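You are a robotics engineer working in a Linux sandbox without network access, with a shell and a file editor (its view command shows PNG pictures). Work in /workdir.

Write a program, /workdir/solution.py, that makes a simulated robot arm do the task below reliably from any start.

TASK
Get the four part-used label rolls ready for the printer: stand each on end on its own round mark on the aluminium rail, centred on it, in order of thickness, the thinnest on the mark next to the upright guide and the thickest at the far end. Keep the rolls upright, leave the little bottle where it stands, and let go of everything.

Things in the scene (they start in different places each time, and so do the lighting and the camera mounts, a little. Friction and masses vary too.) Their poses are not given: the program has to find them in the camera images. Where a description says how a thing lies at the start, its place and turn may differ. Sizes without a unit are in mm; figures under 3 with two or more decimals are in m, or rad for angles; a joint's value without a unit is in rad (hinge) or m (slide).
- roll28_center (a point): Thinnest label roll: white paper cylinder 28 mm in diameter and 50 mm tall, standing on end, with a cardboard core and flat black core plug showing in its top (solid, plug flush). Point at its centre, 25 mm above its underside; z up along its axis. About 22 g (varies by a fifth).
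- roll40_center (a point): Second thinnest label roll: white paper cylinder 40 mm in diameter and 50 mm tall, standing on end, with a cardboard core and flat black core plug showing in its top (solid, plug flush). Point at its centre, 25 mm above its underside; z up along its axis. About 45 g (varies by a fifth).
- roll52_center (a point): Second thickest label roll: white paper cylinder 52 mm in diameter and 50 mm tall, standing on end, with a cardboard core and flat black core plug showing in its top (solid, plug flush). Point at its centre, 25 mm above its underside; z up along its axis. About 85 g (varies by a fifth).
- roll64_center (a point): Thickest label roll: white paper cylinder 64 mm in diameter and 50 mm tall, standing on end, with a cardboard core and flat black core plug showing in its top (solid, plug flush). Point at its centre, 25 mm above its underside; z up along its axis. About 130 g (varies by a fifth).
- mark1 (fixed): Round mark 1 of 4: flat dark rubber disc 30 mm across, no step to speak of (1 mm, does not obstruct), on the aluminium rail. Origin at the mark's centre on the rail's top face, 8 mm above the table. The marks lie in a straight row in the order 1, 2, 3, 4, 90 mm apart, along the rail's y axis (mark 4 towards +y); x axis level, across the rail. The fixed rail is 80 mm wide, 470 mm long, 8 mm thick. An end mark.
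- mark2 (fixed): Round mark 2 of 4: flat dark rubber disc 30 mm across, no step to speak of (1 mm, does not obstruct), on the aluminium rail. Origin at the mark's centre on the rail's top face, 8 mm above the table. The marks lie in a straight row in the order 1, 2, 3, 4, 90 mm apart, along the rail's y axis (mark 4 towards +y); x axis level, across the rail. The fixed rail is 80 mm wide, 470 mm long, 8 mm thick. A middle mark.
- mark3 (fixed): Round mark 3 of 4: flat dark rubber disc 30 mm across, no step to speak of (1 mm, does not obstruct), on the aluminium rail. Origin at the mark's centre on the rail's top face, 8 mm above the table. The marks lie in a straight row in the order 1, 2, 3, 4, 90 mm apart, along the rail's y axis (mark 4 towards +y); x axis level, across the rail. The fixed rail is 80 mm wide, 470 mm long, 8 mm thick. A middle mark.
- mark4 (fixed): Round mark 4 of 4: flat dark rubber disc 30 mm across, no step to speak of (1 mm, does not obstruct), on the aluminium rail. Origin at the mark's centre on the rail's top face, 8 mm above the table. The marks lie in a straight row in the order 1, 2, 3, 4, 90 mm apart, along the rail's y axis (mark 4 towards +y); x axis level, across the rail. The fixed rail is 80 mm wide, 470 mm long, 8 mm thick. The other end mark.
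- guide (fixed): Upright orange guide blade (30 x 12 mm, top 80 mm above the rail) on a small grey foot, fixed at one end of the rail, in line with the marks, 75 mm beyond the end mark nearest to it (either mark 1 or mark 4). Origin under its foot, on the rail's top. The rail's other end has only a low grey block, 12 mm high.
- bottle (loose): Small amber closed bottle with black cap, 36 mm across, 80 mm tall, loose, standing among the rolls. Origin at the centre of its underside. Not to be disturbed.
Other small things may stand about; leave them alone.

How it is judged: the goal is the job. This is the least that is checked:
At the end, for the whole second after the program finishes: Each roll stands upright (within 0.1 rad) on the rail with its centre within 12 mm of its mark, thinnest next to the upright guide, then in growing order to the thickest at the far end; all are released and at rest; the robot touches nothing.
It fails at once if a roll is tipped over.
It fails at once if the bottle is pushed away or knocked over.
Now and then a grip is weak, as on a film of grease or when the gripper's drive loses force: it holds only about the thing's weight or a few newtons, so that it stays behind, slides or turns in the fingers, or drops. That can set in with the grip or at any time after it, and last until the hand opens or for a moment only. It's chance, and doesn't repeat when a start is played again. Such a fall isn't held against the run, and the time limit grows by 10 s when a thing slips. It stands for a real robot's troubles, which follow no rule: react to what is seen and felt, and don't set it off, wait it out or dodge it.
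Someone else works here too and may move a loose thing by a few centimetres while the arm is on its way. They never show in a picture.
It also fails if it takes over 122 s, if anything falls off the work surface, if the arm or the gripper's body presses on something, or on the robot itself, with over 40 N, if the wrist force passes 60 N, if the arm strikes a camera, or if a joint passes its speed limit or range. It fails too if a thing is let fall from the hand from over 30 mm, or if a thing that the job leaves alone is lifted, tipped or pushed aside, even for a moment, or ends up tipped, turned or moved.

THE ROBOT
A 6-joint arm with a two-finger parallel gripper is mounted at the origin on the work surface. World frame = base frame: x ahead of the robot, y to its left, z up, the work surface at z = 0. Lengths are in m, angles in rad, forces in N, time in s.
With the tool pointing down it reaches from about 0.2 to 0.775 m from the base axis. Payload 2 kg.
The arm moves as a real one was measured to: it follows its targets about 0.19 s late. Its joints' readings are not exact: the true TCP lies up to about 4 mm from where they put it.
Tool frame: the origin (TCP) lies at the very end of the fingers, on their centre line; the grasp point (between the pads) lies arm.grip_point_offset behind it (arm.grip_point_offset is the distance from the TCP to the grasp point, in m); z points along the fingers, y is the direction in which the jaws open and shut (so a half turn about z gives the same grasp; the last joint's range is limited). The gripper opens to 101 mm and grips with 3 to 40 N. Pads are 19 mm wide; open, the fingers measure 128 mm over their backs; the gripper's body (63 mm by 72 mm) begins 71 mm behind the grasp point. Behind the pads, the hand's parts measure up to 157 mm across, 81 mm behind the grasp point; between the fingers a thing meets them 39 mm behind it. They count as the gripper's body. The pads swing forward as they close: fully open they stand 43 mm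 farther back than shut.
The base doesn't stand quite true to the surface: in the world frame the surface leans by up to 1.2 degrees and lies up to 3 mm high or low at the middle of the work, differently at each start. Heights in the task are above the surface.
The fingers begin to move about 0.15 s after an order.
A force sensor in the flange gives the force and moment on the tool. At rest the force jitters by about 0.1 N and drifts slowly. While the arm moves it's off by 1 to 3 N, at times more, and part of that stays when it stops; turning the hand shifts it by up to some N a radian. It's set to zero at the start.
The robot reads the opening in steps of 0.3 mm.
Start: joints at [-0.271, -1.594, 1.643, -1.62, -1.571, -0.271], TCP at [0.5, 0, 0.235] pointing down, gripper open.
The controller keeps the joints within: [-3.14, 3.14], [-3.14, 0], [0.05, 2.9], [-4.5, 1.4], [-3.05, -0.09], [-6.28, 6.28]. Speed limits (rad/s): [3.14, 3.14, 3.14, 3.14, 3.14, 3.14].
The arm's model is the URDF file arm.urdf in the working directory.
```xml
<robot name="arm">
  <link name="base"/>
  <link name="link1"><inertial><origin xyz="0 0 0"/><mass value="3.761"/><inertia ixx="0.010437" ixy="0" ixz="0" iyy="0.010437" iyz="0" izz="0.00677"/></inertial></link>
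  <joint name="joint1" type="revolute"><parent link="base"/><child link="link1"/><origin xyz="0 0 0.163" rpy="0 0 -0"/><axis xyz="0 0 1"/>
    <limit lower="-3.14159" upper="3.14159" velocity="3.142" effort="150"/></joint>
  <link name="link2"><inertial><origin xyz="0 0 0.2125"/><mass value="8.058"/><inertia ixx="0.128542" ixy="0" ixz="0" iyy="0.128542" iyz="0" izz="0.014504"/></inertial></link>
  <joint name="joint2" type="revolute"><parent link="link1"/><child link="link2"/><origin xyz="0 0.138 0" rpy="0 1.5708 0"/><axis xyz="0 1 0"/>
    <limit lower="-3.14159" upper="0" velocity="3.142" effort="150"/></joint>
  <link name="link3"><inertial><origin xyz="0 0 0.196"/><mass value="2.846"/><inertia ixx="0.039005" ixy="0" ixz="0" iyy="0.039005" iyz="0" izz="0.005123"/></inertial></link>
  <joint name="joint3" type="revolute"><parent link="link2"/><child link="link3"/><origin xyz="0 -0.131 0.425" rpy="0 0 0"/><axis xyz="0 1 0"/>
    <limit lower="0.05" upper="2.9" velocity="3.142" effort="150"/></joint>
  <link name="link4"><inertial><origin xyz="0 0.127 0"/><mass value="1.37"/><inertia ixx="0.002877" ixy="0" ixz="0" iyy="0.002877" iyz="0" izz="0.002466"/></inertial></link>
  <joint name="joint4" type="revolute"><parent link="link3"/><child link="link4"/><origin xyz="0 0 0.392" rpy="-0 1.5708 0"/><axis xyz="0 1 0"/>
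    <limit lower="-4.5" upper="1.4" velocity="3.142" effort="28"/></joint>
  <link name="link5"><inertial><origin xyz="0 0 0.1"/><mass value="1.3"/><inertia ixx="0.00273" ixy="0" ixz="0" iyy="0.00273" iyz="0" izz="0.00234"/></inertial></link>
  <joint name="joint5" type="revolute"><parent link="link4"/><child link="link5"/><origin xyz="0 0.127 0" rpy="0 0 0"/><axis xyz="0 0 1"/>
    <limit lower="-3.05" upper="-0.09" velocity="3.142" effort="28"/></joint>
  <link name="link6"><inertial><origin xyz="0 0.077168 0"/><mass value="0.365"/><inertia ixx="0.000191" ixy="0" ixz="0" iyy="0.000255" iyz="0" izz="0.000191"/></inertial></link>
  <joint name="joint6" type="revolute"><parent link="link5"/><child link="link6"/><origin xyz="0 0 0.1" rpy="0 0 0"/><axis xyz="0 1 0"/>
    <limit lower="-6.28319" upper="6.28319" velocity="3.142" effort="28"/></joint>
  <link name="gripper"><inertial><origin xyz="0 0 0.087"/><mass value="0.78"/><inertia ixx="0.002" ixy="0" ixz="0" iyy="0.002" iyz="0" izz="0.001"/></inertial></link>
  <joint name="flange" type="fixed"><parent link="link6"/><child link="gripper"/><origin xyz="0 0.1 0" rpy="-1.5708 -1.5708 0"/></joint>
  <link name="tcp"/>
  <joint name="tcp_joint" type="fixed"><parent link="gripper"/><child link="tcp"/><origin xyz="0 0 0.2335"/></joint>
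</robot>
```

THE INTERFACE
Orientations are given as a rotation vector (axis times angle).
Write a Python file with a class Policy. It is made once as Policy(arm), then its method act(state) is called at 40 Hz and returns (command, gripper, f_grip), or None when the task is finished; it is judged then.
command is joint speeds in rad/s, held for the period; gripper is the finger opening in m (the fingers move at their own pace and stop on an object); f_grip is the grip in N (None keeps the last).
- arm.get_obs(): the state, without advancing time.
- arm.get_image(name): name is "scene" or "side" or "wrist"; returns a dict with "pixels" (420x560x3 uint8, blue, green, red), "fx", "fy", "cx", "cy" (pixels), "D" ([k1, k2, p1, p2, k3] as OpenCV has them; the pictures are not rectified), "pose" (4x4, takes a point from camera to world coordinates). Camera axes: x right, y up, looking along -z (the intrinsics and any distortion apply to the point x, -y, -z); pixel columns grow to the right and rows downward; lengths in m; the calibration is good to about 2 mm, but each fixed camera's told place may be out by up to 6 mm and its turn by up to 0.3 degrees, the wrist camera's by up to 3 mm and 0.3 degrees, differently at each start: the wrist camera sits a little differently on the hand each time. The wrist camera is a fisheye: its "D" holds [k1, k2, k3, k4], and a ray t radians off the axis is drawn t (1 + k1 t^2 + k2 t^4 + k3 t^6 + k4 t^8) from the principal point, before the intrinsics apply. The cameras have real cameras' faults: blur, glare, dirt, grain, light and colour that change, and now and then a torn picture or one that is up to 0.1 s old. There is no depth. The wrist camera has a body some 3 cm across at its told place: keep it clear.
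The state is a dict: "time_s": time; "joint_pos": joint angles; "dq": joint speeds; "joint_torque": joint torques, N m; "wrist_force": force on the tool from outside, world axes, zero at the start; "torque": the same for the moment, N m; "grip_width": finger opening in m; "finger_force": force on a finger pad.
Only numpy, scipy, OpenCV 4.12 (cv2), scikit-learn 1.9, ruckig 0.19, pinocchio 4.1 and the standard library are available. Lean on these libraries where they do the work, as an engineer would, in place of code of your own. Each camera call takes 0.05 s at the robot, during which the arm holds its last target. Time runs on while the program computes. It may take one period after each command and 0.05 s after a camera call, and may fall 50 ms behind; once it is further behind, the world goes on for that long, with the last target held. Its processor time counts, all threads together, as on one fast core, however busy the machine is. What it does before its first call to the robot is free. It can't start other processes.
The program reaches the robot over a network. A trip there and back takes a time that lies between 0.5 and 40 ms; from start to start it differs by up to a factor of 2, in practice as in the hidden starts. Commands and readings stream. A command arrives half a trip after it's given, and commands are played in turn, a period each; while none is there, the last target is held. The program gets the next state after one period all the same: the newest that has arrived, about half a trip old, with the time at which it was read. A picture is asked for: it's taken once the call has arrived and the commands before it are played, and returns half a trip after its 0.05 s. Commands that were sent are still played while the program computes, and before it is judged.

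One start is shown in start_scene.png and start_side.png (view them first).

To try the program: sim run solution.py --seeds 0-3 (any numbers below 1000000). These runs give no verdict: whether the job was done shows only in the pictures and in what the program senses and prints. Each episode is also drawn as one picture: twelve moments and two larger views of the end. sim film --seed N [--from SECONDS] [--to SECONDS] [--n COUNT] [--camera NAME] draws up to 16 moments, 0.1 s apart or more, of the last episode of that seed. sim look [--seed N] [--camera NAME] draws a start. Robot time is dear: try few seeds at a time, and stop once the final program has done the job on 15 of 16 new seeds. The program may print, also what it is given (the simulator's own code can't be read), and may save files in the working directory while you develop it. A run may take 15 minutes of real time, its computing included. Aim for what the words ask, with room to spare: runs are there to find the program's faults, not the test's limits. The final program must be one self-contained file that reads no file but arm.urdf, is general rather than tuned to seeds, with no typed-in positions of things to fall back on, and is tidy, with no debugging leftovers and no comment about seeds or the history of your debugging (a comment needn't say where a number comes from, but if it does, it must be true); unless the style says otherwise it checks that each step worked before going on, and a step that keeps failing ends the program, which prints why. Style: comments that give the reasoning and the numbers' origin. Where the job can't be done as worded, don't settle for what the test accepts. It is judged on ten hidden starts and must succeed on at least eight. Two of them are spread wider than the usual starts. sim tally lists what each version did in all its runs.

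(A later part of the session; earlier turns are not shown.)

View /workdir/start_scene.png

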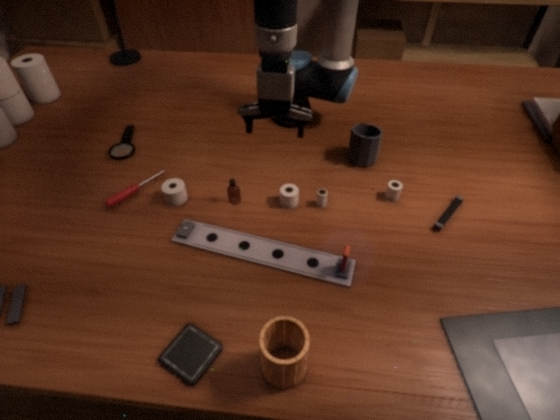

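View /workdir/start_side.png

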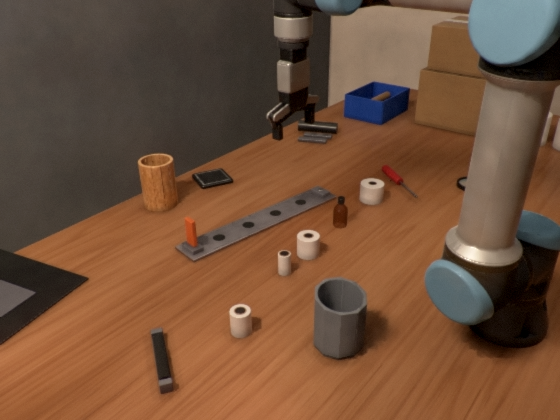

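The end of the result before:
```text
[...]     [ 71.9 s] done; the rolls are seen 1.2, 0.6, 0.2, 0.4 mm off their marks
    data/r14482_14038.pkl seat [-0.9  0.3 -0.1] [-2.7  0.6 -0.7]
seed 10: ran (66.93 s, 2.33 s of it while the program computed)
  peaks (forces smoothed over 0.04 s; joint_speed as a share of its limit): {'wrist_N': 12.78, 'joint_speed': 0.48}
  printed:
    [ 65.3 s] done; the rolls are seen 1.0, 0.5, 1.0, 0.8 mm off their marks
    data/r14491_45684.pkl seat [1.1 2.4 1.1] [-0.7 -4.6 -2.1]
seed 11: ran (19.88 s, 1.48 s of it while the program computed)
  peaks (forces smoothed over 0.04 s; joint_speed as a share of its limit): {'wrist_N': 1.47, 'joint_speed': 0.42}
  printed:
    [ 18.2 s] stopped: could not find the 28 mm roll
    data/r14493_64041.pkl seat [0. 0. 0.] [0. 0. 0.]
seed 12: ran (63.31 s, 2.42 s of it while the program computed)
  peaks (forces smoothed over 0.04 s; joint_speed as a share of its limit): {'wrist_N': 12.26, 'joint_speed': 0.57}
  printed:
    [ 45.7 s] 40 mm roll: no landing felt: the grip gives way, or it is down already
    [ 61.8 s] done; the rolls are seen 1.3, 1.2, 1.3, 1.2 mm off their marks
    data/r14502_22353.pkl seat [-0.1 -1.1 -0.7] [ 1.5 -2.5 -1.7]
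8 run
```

```bash
cd /workdir; cat > dev/show.py <<'E'
import sys,pickle,cv2,numpy as np
sys.path.insert(0,'.')
import solution as S
np.set_printoptions(precision=2,suppress=True,linewidth=170)
im,log=pickle.load(open(sys.argv[1],'rb'))
sc=S.Scene(); V=[S.View(i,i['q'],i['w'],sc.frames) for i in im]
for n in range(6,12):
    m=sc.build(V[:n],sum([S.find_rolls(v)+S.find_marks(v) for v in V[:n]],[])); print(n,m)
    if not m: break
t0,t1=float(sys.argv[2]),float(sys.argv[3]); out=[]
for i,v in zip(im,V):
    if not t0<=i['t']<=t1: continue
    I=i['pixels'].copy(); cv2.drawContours(I,cv2.findContours(v.open_sight,cv2.RETR_LIST,cv2.CHAIN_APPROX_NONE)[0],-1,(0,160,0))
    cv2.putText(I,'%.1f'%i['t'],(5,20),0,.7,(0,255,255),2)
    for xy in S.find_discs(v,.054,S.CORE_RADIUS):
        u=v._project(np.r_[xy,.054],v.pose)[0].astype(int); cv2.circle(I,tuple(u),1,(0,255,0),-1)
    for s in S.find_rolls(v):
        u=v._project(np.r_[v.hit(s.ray,0),0],v.pose)[0].astype(int); cv2.putText(I,str(s.kind)[0],tuple(u+15),0,.6,(255,0,0),2)
    out.append(I)
out=out[:16]
while len(out)%4: out.append(0*out[0])
cv2.imwrite(sys.argv[4] if len(sys.argv)>4 else 'm.png',np.vstack([np.hstack(out[k:k+4]) for k in range(0,len(out),4)]))
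E
python dev/show.py data/r14493_64041.pkl 0 30; python dev/show.py data/r14482_14038.pkl 46 61 m2.png;  python dev/show.py data/r14419_63895.pkl 0 12 m3.png
```

View /workdir/m.png

View /workdir/m2.png

View /workdir/m3.png

```text
6 the 28 mm roll
7 the 28 mm roll
8 the 28 mm roll
9 the 28 mm roll
10 the 28 mm roll
11 the 28 mm roll
6 None
6 the 28 mm roll
7 the 28 mm roll
8 the 28 mm roll
9 the 28 mm roll
10 None
```

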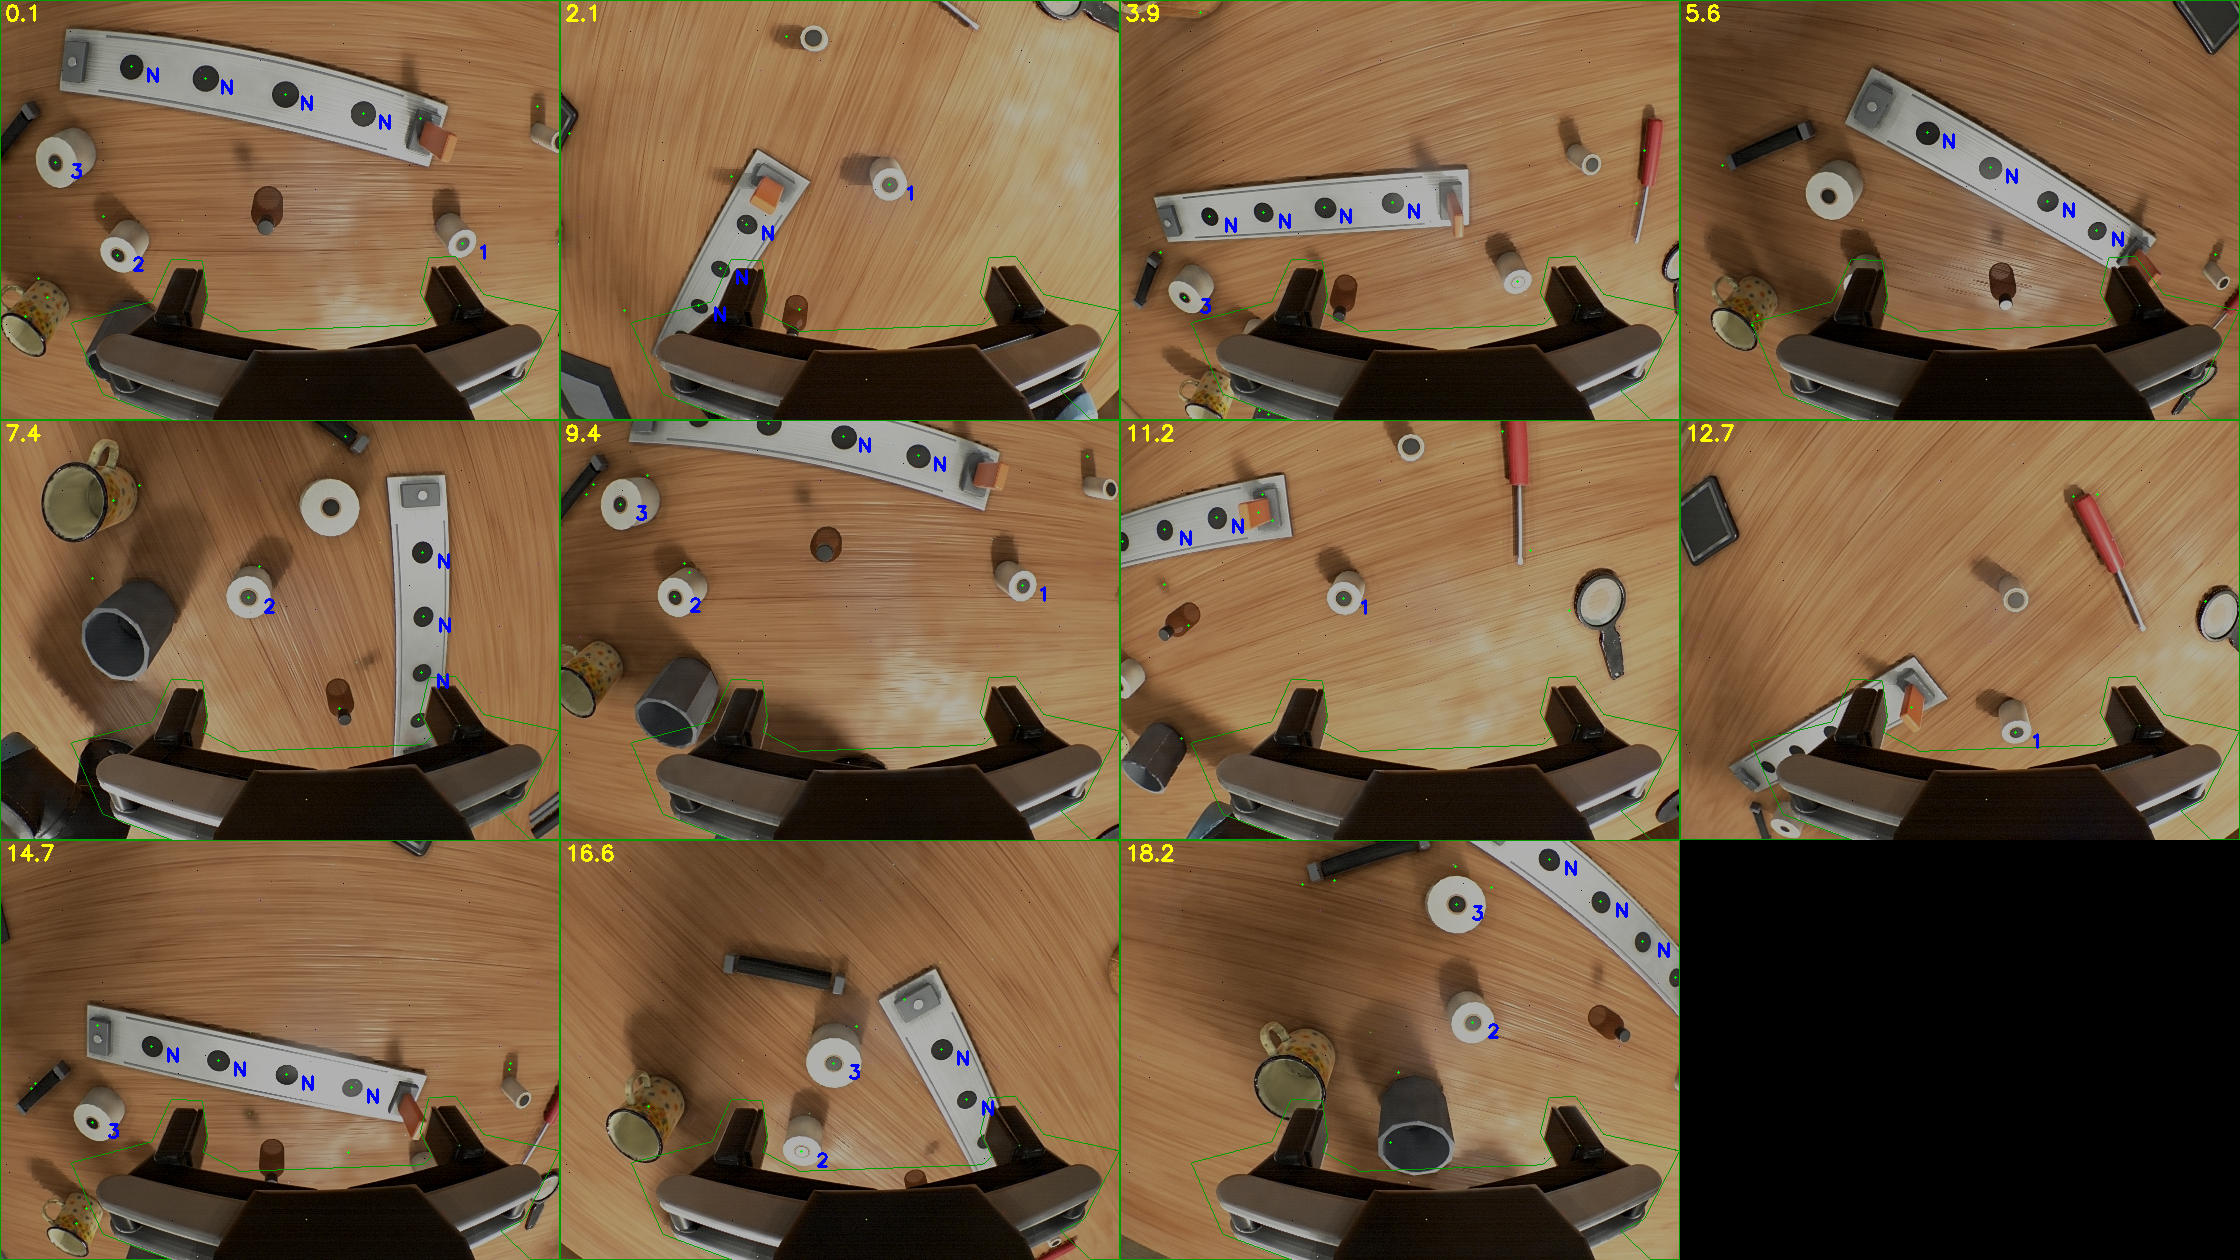

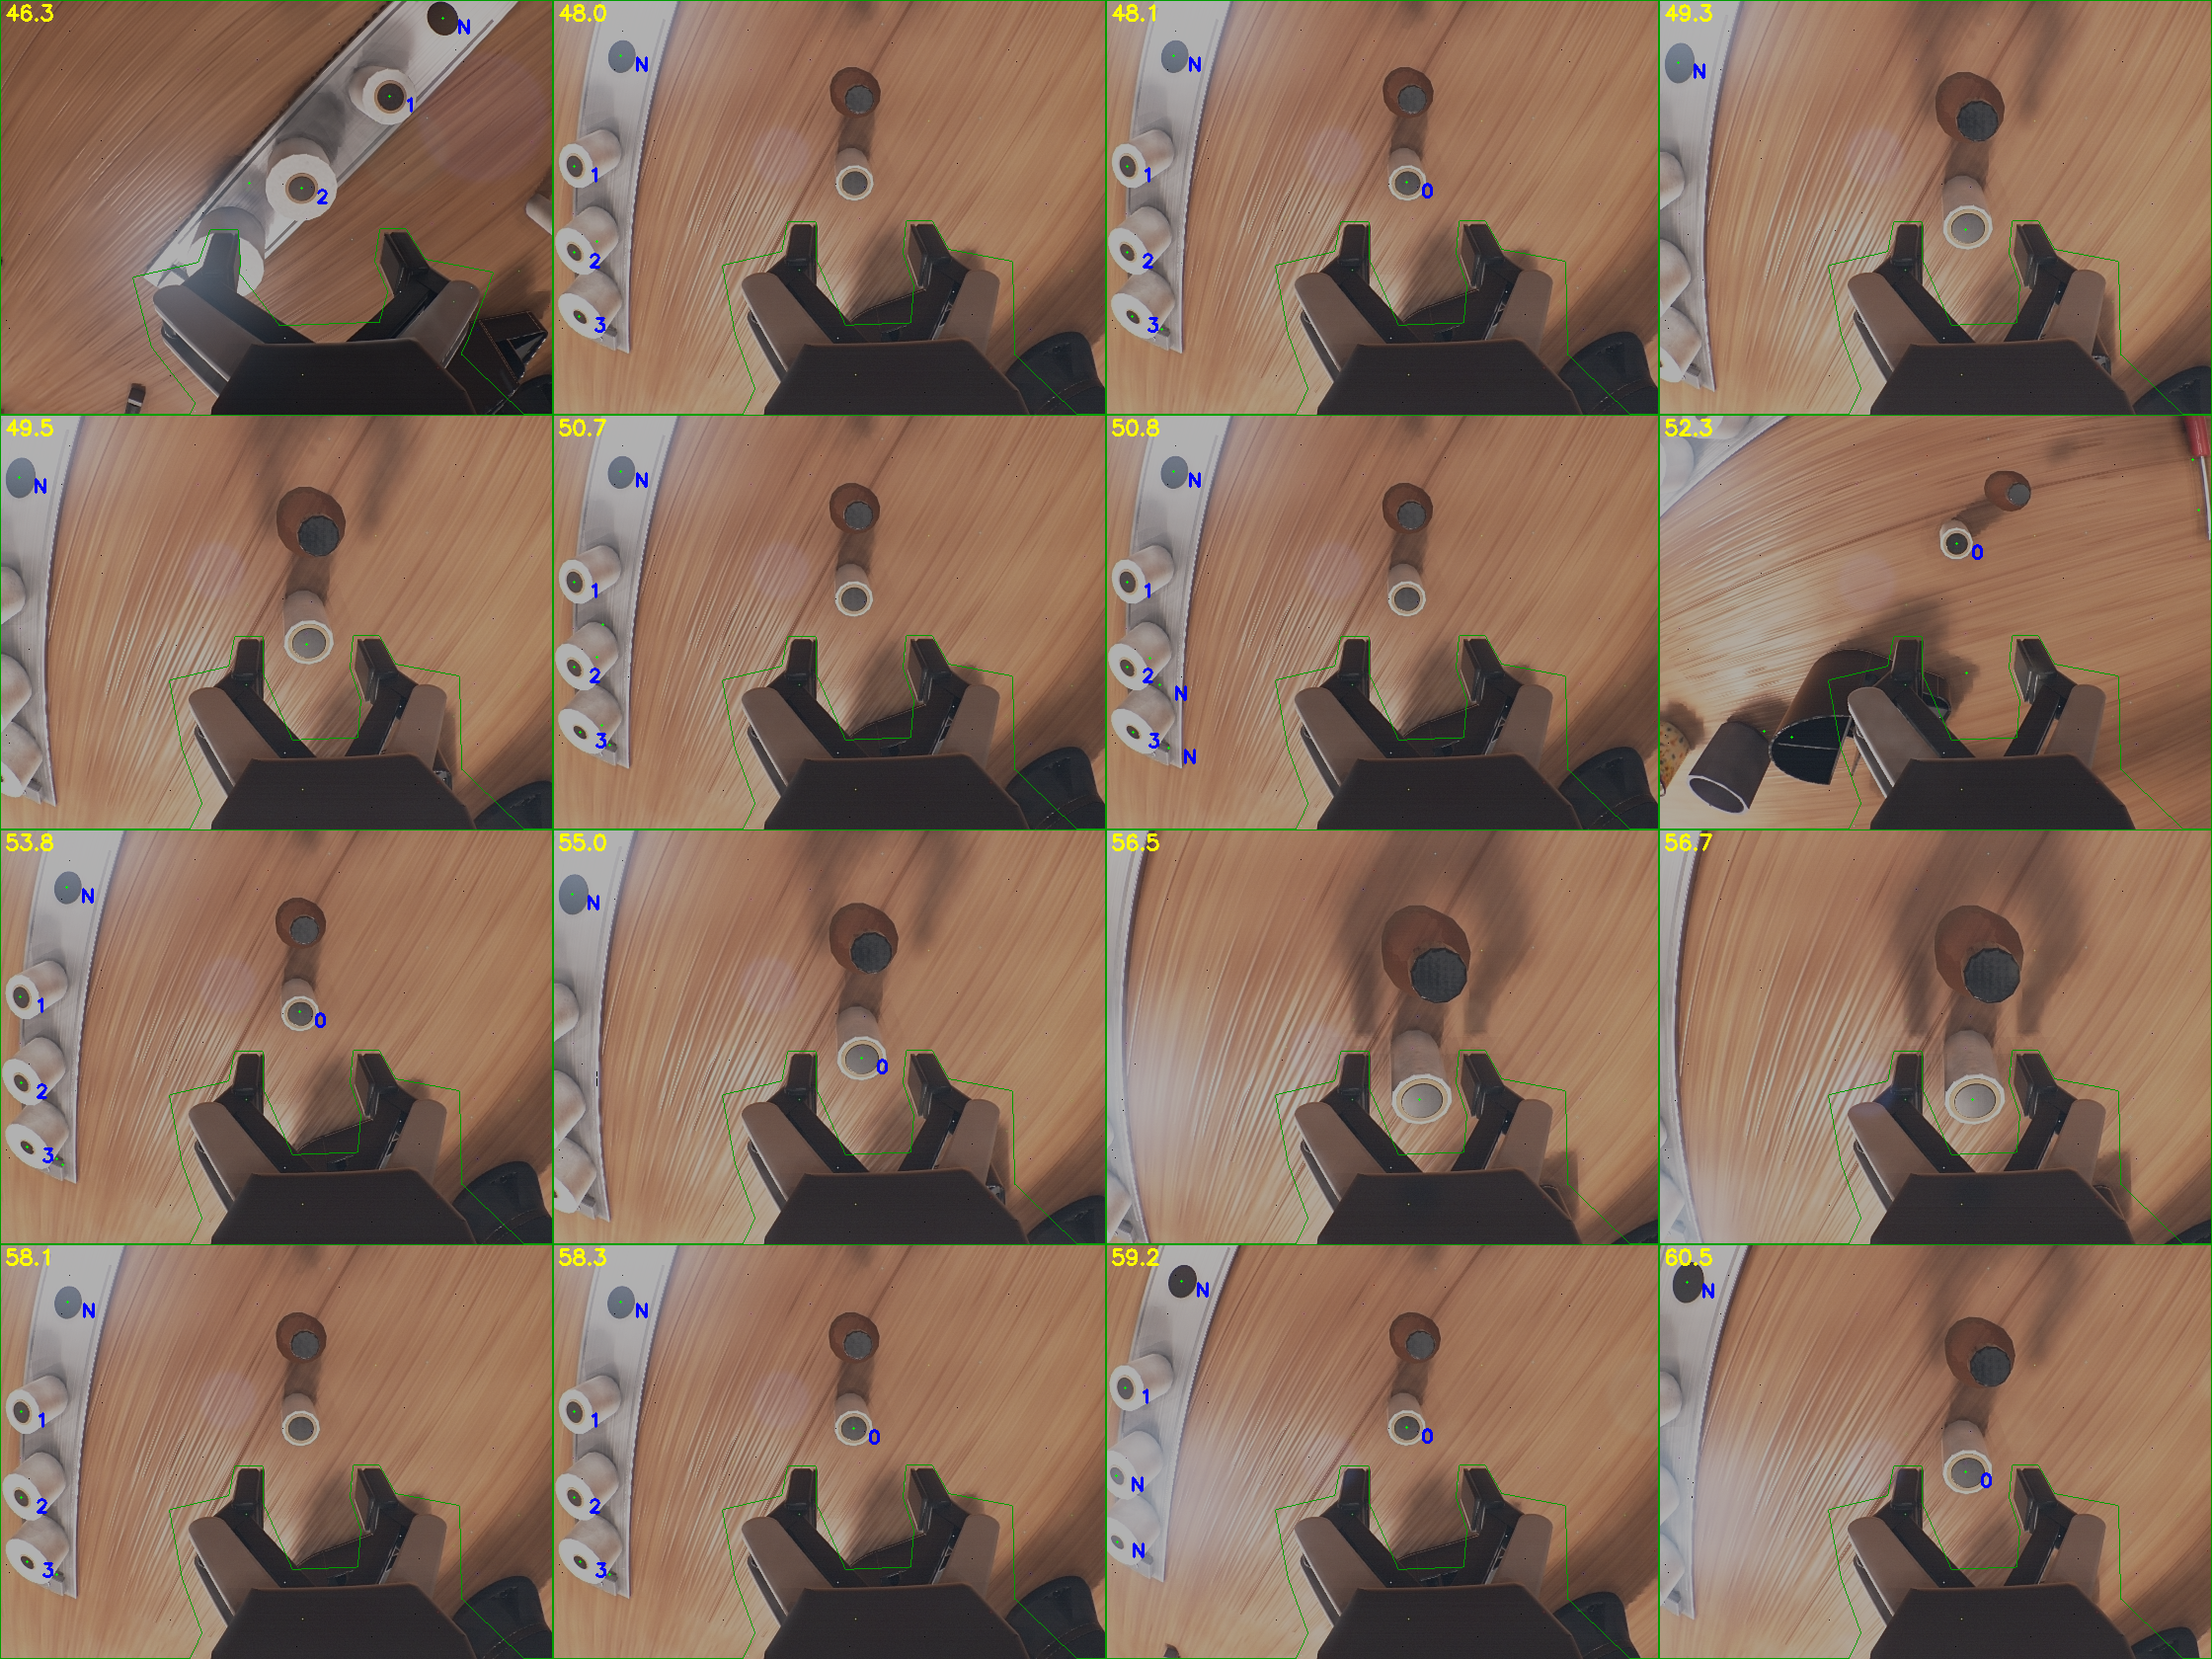

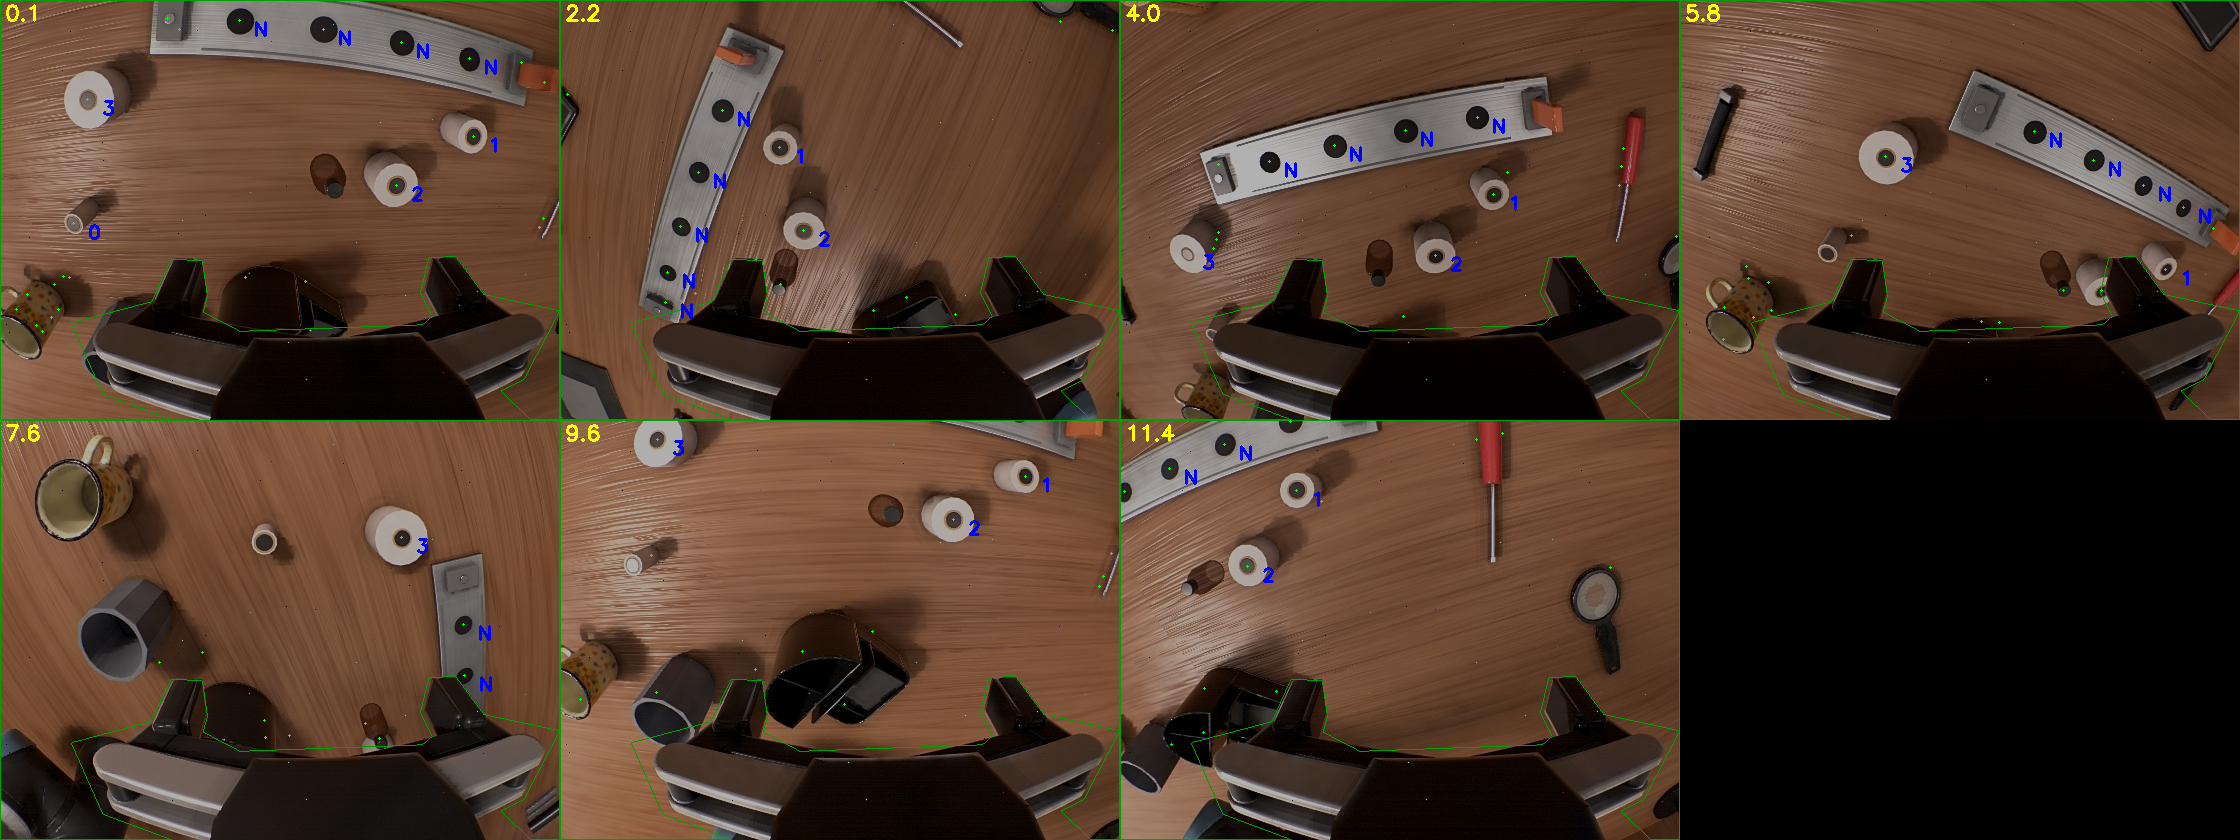

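```bash
cd /workdir; cat > dev/ev.py <<'E'
import sys,pickle,cv2,numpy as np,glob,os,time
sys.path.insert(0,'.')
import solution as S
from multiprocessing import Pool
def one(f):
    im,log=pickle.load(open(f,'rb'))
    sc=S.Scene(); V=[S.View(i,i['q'],i['w'],sc.frames) for i in im]
    t=time.process_time(); R=[S.find_rolls(v) for v in V]; t=(time.process_time()-t)/len(V)
    m=sc.build(V[:6],sum([r+S.find_marks(v) for r,v in zip(R[:6],V)],[]))
    if m: return f,m,[],[],0
    # truth: survey place (or the grasp place) before the grasp, the mark after release
    ev={}
    for (s,r,a,p) in log:
        if r and s['finger_force']>5:
            k=int(np.argmin(np.abs(np.array(S.DIAMETERS)-s['grip_width']))); e=ev.setdefault(k,[s['time_s'],0,p[:2]]); e[1]=s['time_s']
    miss=[];false=[];n=0;wrong=0;hand=[]
    for i,v,ss in zip(im,V,R):
        used=set(); held=[]
        for k in range(4):
            if k not in ev or i['t']<ev[k][0]: P=[sc.rolls[k]]+([ev[k][2]] if k in ev else [])
            elif i['t']>ev[k][1]: P=[sc.mark(k)]
            else:
                T=sc.frames.tool(i['q']); held.append(T[:2,3])
                if hasattr(S,'core_near'):
                    xy=S.core_near(v,T[:2,3],T[2,3]+S.swing_back(S.DIAMETERS[k])+.035)
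                    if xy is None: miss.append((v,np.r_[T[:2,3],T[2,3]+S.swing_back(S.DIAMETERS[k])+.035],'H%d'%k))
                    else: hand.append((k,S.turned(xy-T[:2,3],-np.arctan2(T[1,0],T[0,0]))))
                continue
            hit=[j for j,s in enumerate(ss) if min(np.linalg.norm(sc.standing_place(s)-p) for p in P)<.005]; used|=set(hit)
            wrong+=sum(ss[j].kind not in (None,k) for j in hit)
            if all(v.colour_at(np.r_[p+.013*a,sc.floor(p)+.05]) is not None for p in P for a in S.AROUND[::6]) and np.linalg.norm(P[-1]-v.pose[:2,3])<v.pose[2,3]-.05:
                n+=1
                if not hit: miss.append((v,np.r_[P[-1],sc.floor(P[-1])+.05],'M%d'%k))
        for j,s in enumerate(ss):
            if j not in used and np.linalg.norm(sc.along_rail(S.MARKS_ALONG)-v.hit(s.ray,.009),axis=1).min()>.003 and not any(np.linalg.norm(h-sc.standing_place(s))<.03 for h in held):
                false.append((v,np.r_[v.hit(s.ray,.054),.054],'F%s'%s.kind))
    def crop(v,p,txt):
        I=v.plan(S.Grid.around(p[:2],.04,.0005),p[2])[0].astype('uint8')[:160,:160].copy(); cv2.putText(I,txt,(2,14),0,.5,(255,255,0)); return I
    sp=max([np.ptp([o for k,o in hand if k==r],axis=0).max() for r in range(4) if any(k==r for k,o in hand)],default=0)
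    return f,'n %d miss %d false %d wrong %d t %.3f in-hand spread %.2f'%(n,len(miss),len(false),wrong,t,sp*1e3),[crop(*a) for a in miss],[crop(*a) for a in false],n
with Pool(4) as p: res=p.map(one,sys.argv[1:] or sorted(glob.glob('data/r*')))
for r in res: print(r[0],r[1])
out=sum([r[2] for r in res],[])[:72]+sum([r[3] for r in res],[])[:48]
while len(out)%12 or not out: out.append(np.zeros((160,160,3),'uint8'))
cv2.imwrite('m.png',np.vstack([np.hstack(out[k:k+12]) for k in range(0,len(out),12)]))
E
python dev/ev.py
PYTHONPATH=dev python - <<'E'
from ed import *
between("def ring_kernels","def peaks",'''def edge_field(level, in_sight):
    """The slope at each cell as a complex number of size about 1, so that an edge counts by
    its direction alone, in glare too.  Slopes under 4 % a cell are grain and count for less."""
    slope = cv2.Sobel(level, cv2.CV_32F, 1, 0, scale=1 / 8) + 1j * cv2.Sobel(level, cv2.CV_32F, 0, 1, scale=1 / 8)
    return slope * in_sight / np.hypot(np.abs(slope), 0.04)


def ring_score(edges, radius, width=0.7, power=1):
    """For each cell, how well the edges follow a circle round it: 1 at best.  Sizes in cells.

    With power 1 the level must rise outward; power 2 takes rising and falling edges alike.
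    """
    n = int(radius + 2.5 * width + 1)
    y, x = np.mgrid[-n:n + 1, -n:n + 1]
    shell = np.exp(-0.5 * ((np.hypot(x, y) - radius) / width)**2)
    kernel = shell / shell.sum() * np.exp(1j * power * np.arctan2(y, x))
    edges = edges**power
    return sum(cv2.filter2D(part(edges).astype(np.float32), -1, part(kernel)) for part in (np.real, np.imag))


''')
between("def fit_disc","def find_rolls",'''def centre_circles(view, xy, z, radius):
    """Move xy to where all spokes look alike about that radius; None if they do not.

    Each spoke is compared with the spokes' median, so it does not matter how many edges
    there are, nor which side of them is the brighter.
    """
    for _ in range(4):
        radii, colours = spokes(view, xy, z, radius + 0.0025)
        band = colours[:, radii > radius - 0.0035]
        band = band - band.mean(axis=1, keepdims=True)
        band /= np.linalg.norm(band, axis=(1, 2), keepdims=True) + 1e-3
        typical = np.median(band, axis=0)
        likeness = np.sum(band * typical, axis=(1, 2))
        if np.median(likeness) < 0.3:
            return None
        # A spoke's pattern is shifted outward by (error of the centre) . (its direction).
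        slope = np.gradient(typical, radii[1], axis=0)
        shifts = np.sum((typical - band) * slope, axis=(1, 2)) / np.sum(slope**2)
        weights = likeness.clip(0.05)**2
        xy = xy + np.linalg.lstsq(AROUND * weights[:, None], shifts * weights, rcond=None)[0]
    return xy if np.percentile(likeness, 25) > 0.6 else None


def find_circles(view, grid, z, radius):
    """The centres of level circles of about that radius at height z, the clearest first."""
    picture, in_sight = view.plan(grid, z)
    edges = edge_field(log_level(picture[..., 0]), in_sight)
    score = ring_score(edges, radius / grid.step, 0.0012 / grid.step, power=2)
    fits = (centre_circles(view, xy, z, radius) for xy in peaks(score, grid, 0.15))
    return [xy for xy in fits if xy is not None]


def core_near(view, xy, z):
    """The core of a roll that is known to be within 2 cm of xy; None if it is not seen."""
    found = find_circles(view, Grid.around(xy, 0.035, 0.0006), z, CORE_RADIUS)
    return next((at for at in found if np.linalg.norm(at - xy) < 0.02), None)


''')
between("def peaks","def spokes",'''def peaks(score, grid, least):
    """The places of the score's 25 highest peaks above `least`, the highest first."""
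    top = (score >= cv2.dilate(score, np.ones((11, 11)))) & (score > least)
    return grid.at(*np.nonzero(top))[np.argsort(-score[top])[:25]]


''')
rep("for xy in find_discs(view, z, CORE_RADIUS):","for xy in find_circles(view, view.footprint(), z, CORE_RADIUS):")
rep("core = np.minimum(band(0.005, 0.008), band(0.0095, 0.0108))","core = np.minimum.reduce([band(r, r + 0.001) for r in (0.007, 0.009, 0.010, 0.0105)])")
rep("log_level(core[:, 0]), 15) < 0.08","log_level(core[:, 0]), 20) < 0.05")
between("    for xy in find_discs(view, MARK_TOP","            found.append(Sighting(MARK",'''    for xy in find_circles(view, view.footprint(), MARK_TOP, MARK_RADIUS):
        radii, colours = spokes(view, xy, MARK_TOP, MARK_RADIUS + 0.004)
        inside, around = colours[:, np.searchsorted(radii, MARK_RADIUS - 0.002)], colours[:, -1]
        if (np.percentile(log_level(around[:, 0]) - log_level(inside[:, 0]), 20) > 0.1
                and np.percentile(warmth(around), 70) < 0.6 * warmth(view.wood)):
''')
rep('''    def footprint(self, step):
        """A grid over as much of the workspace as this view can show."""
        pose, whole = self.pose, workspace(step)
        height = pose[2, 3]
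''','''    def footprint(self, step=None):
        """A grid over as much of the workspace as this view can show.  Unless a step is
        given, a cell is about as large as a pixel is on the rolls' tops."""
        pose = self.pose
        height = pose[2, 3]
        step = step or (height - ROLL_HEIGHT) / self.K[0, 0]
        whole = workspace(step)
''')
rep("ring_score(log_level(picture[..., 1]), in_sight, BOTTLE_RADIUS / grid.step)","ring_score(edge_field(log_level(picture[..., 1]), in_sight), BOTTLE_RADIUS / grid.step)")
rep("ring_score(warmth(picture), in_sight, CAP_RADIUS / grid.step)","ring_score(edge_field(warmth(picture), in_sight), CAP_RADIUS / grid.step)")
between("        grid = Grid.around(pose[:2], 0.03","        return view, None if","        xy = core_near(view, pose[:2], pose[2] + top)\n")
rep("CORE_RADIUS = 0.0117  # where the cardboard ends; the plug ends 2 mm farther in","CORE_RADIUS = 0.0107  # the middle of the cardboard ring, which goes from 9.5 to 12 mm")
save()
E
echo; python dev/ev.py
```

View /workdir/m.png

```text
data/r14330_13017.pkl n 47 miss 1 false 2 wrong 0 t 0.100 in-hand spread 0.00
data/r14330_15794.pkl n 45 miss 0 false 1 wrong 1 t 0.099 in-hand spread 0.00
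data/r14330_43803.pkl n 44 miss 6 false 0 wrong 0 t 0.095 in-hand spread 0.00
data/r14330_65231.pkl n 46 miss 0 false 2 wrong 2 t 0.099 in-hand spread 0.00
data/r14419_19481.pkl n 38 miss 0 false 1 wrong 1 t 0.092 in-hand spread 0.00
data/r14419_22036.pkl n 47 miss 0 false 0 wrong 0 t 0.094 in-hand spread 0.00
data/r14419_54105.pkl n 46 miss 0 false 1 wrong 0 t 0.096 in-hand spread 0.00
data/r14419_63895.pkl the 28 mm roll
data/r14482_14038.pkl n 58 miss 2 false 1 wrong 1 t 0.094 in-hand spread 0.00
data/r14491_45684.pkl n 41 miss 0 false 1 wrong 5 t 0.099 in-hand spread 0.00
data/r14493_64041.pkl the 28 mm roll
data/r14502_22353.pkl n 47 miss 2 false 0 wrong 1 t 0.103 in-hand spread 0.00

data/r14330_13017.pkl n 47 miss 1 false 6 wrong 0 t 0.128 in-hand spread 0.19
data/r14330_15794.pkl n 45 miss 3 false 2 wrong 1 t 0.117 in-hand spread 0.14
data/r14330_43803.pkl n 44 miss 0 false 1 wrong 0 t 0.112 in-hand spread 0.28
data/r14330_65231.pkl n 46 miss 0 false 1 wrong 2 t 0.116 in-hand spread 0.54
data/r14419_19481.pkl n 38 miss 0 false 0 wrong 2 t 0.116 in-hand spread 0.62
data/r14419_22036.pkl n 47 miss 0 false 5 wrong 0 t 0.121 in-hand spread 0.44
data/r14419_54105.pkl n 46 miss 0 false 0 wrong 0 t 0.111 in-hand spread 0.84
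data/r14419_63895.pkl n 69 miss 1 false 4 wrong 5 t 0.121 in-hand spread 0.48
data/r14482_14038.pkl n 58 miss 1 false 3 wrong 1 t 0.120 in-hand spread 0.11
data/r14491_45684.pkl n 41 miss 1 false 3 wrong 4 t 0.114 in-hand spread 0.60
data/r14493_64041.pkl n 22 miss 0 false 1 wrong 0 t 0.100 in-hand spread 0.00
data/r14502_22353.pkl n 47 miss 0 false 7 wrong 1 t 0.129 in-hand spread 0.28
```

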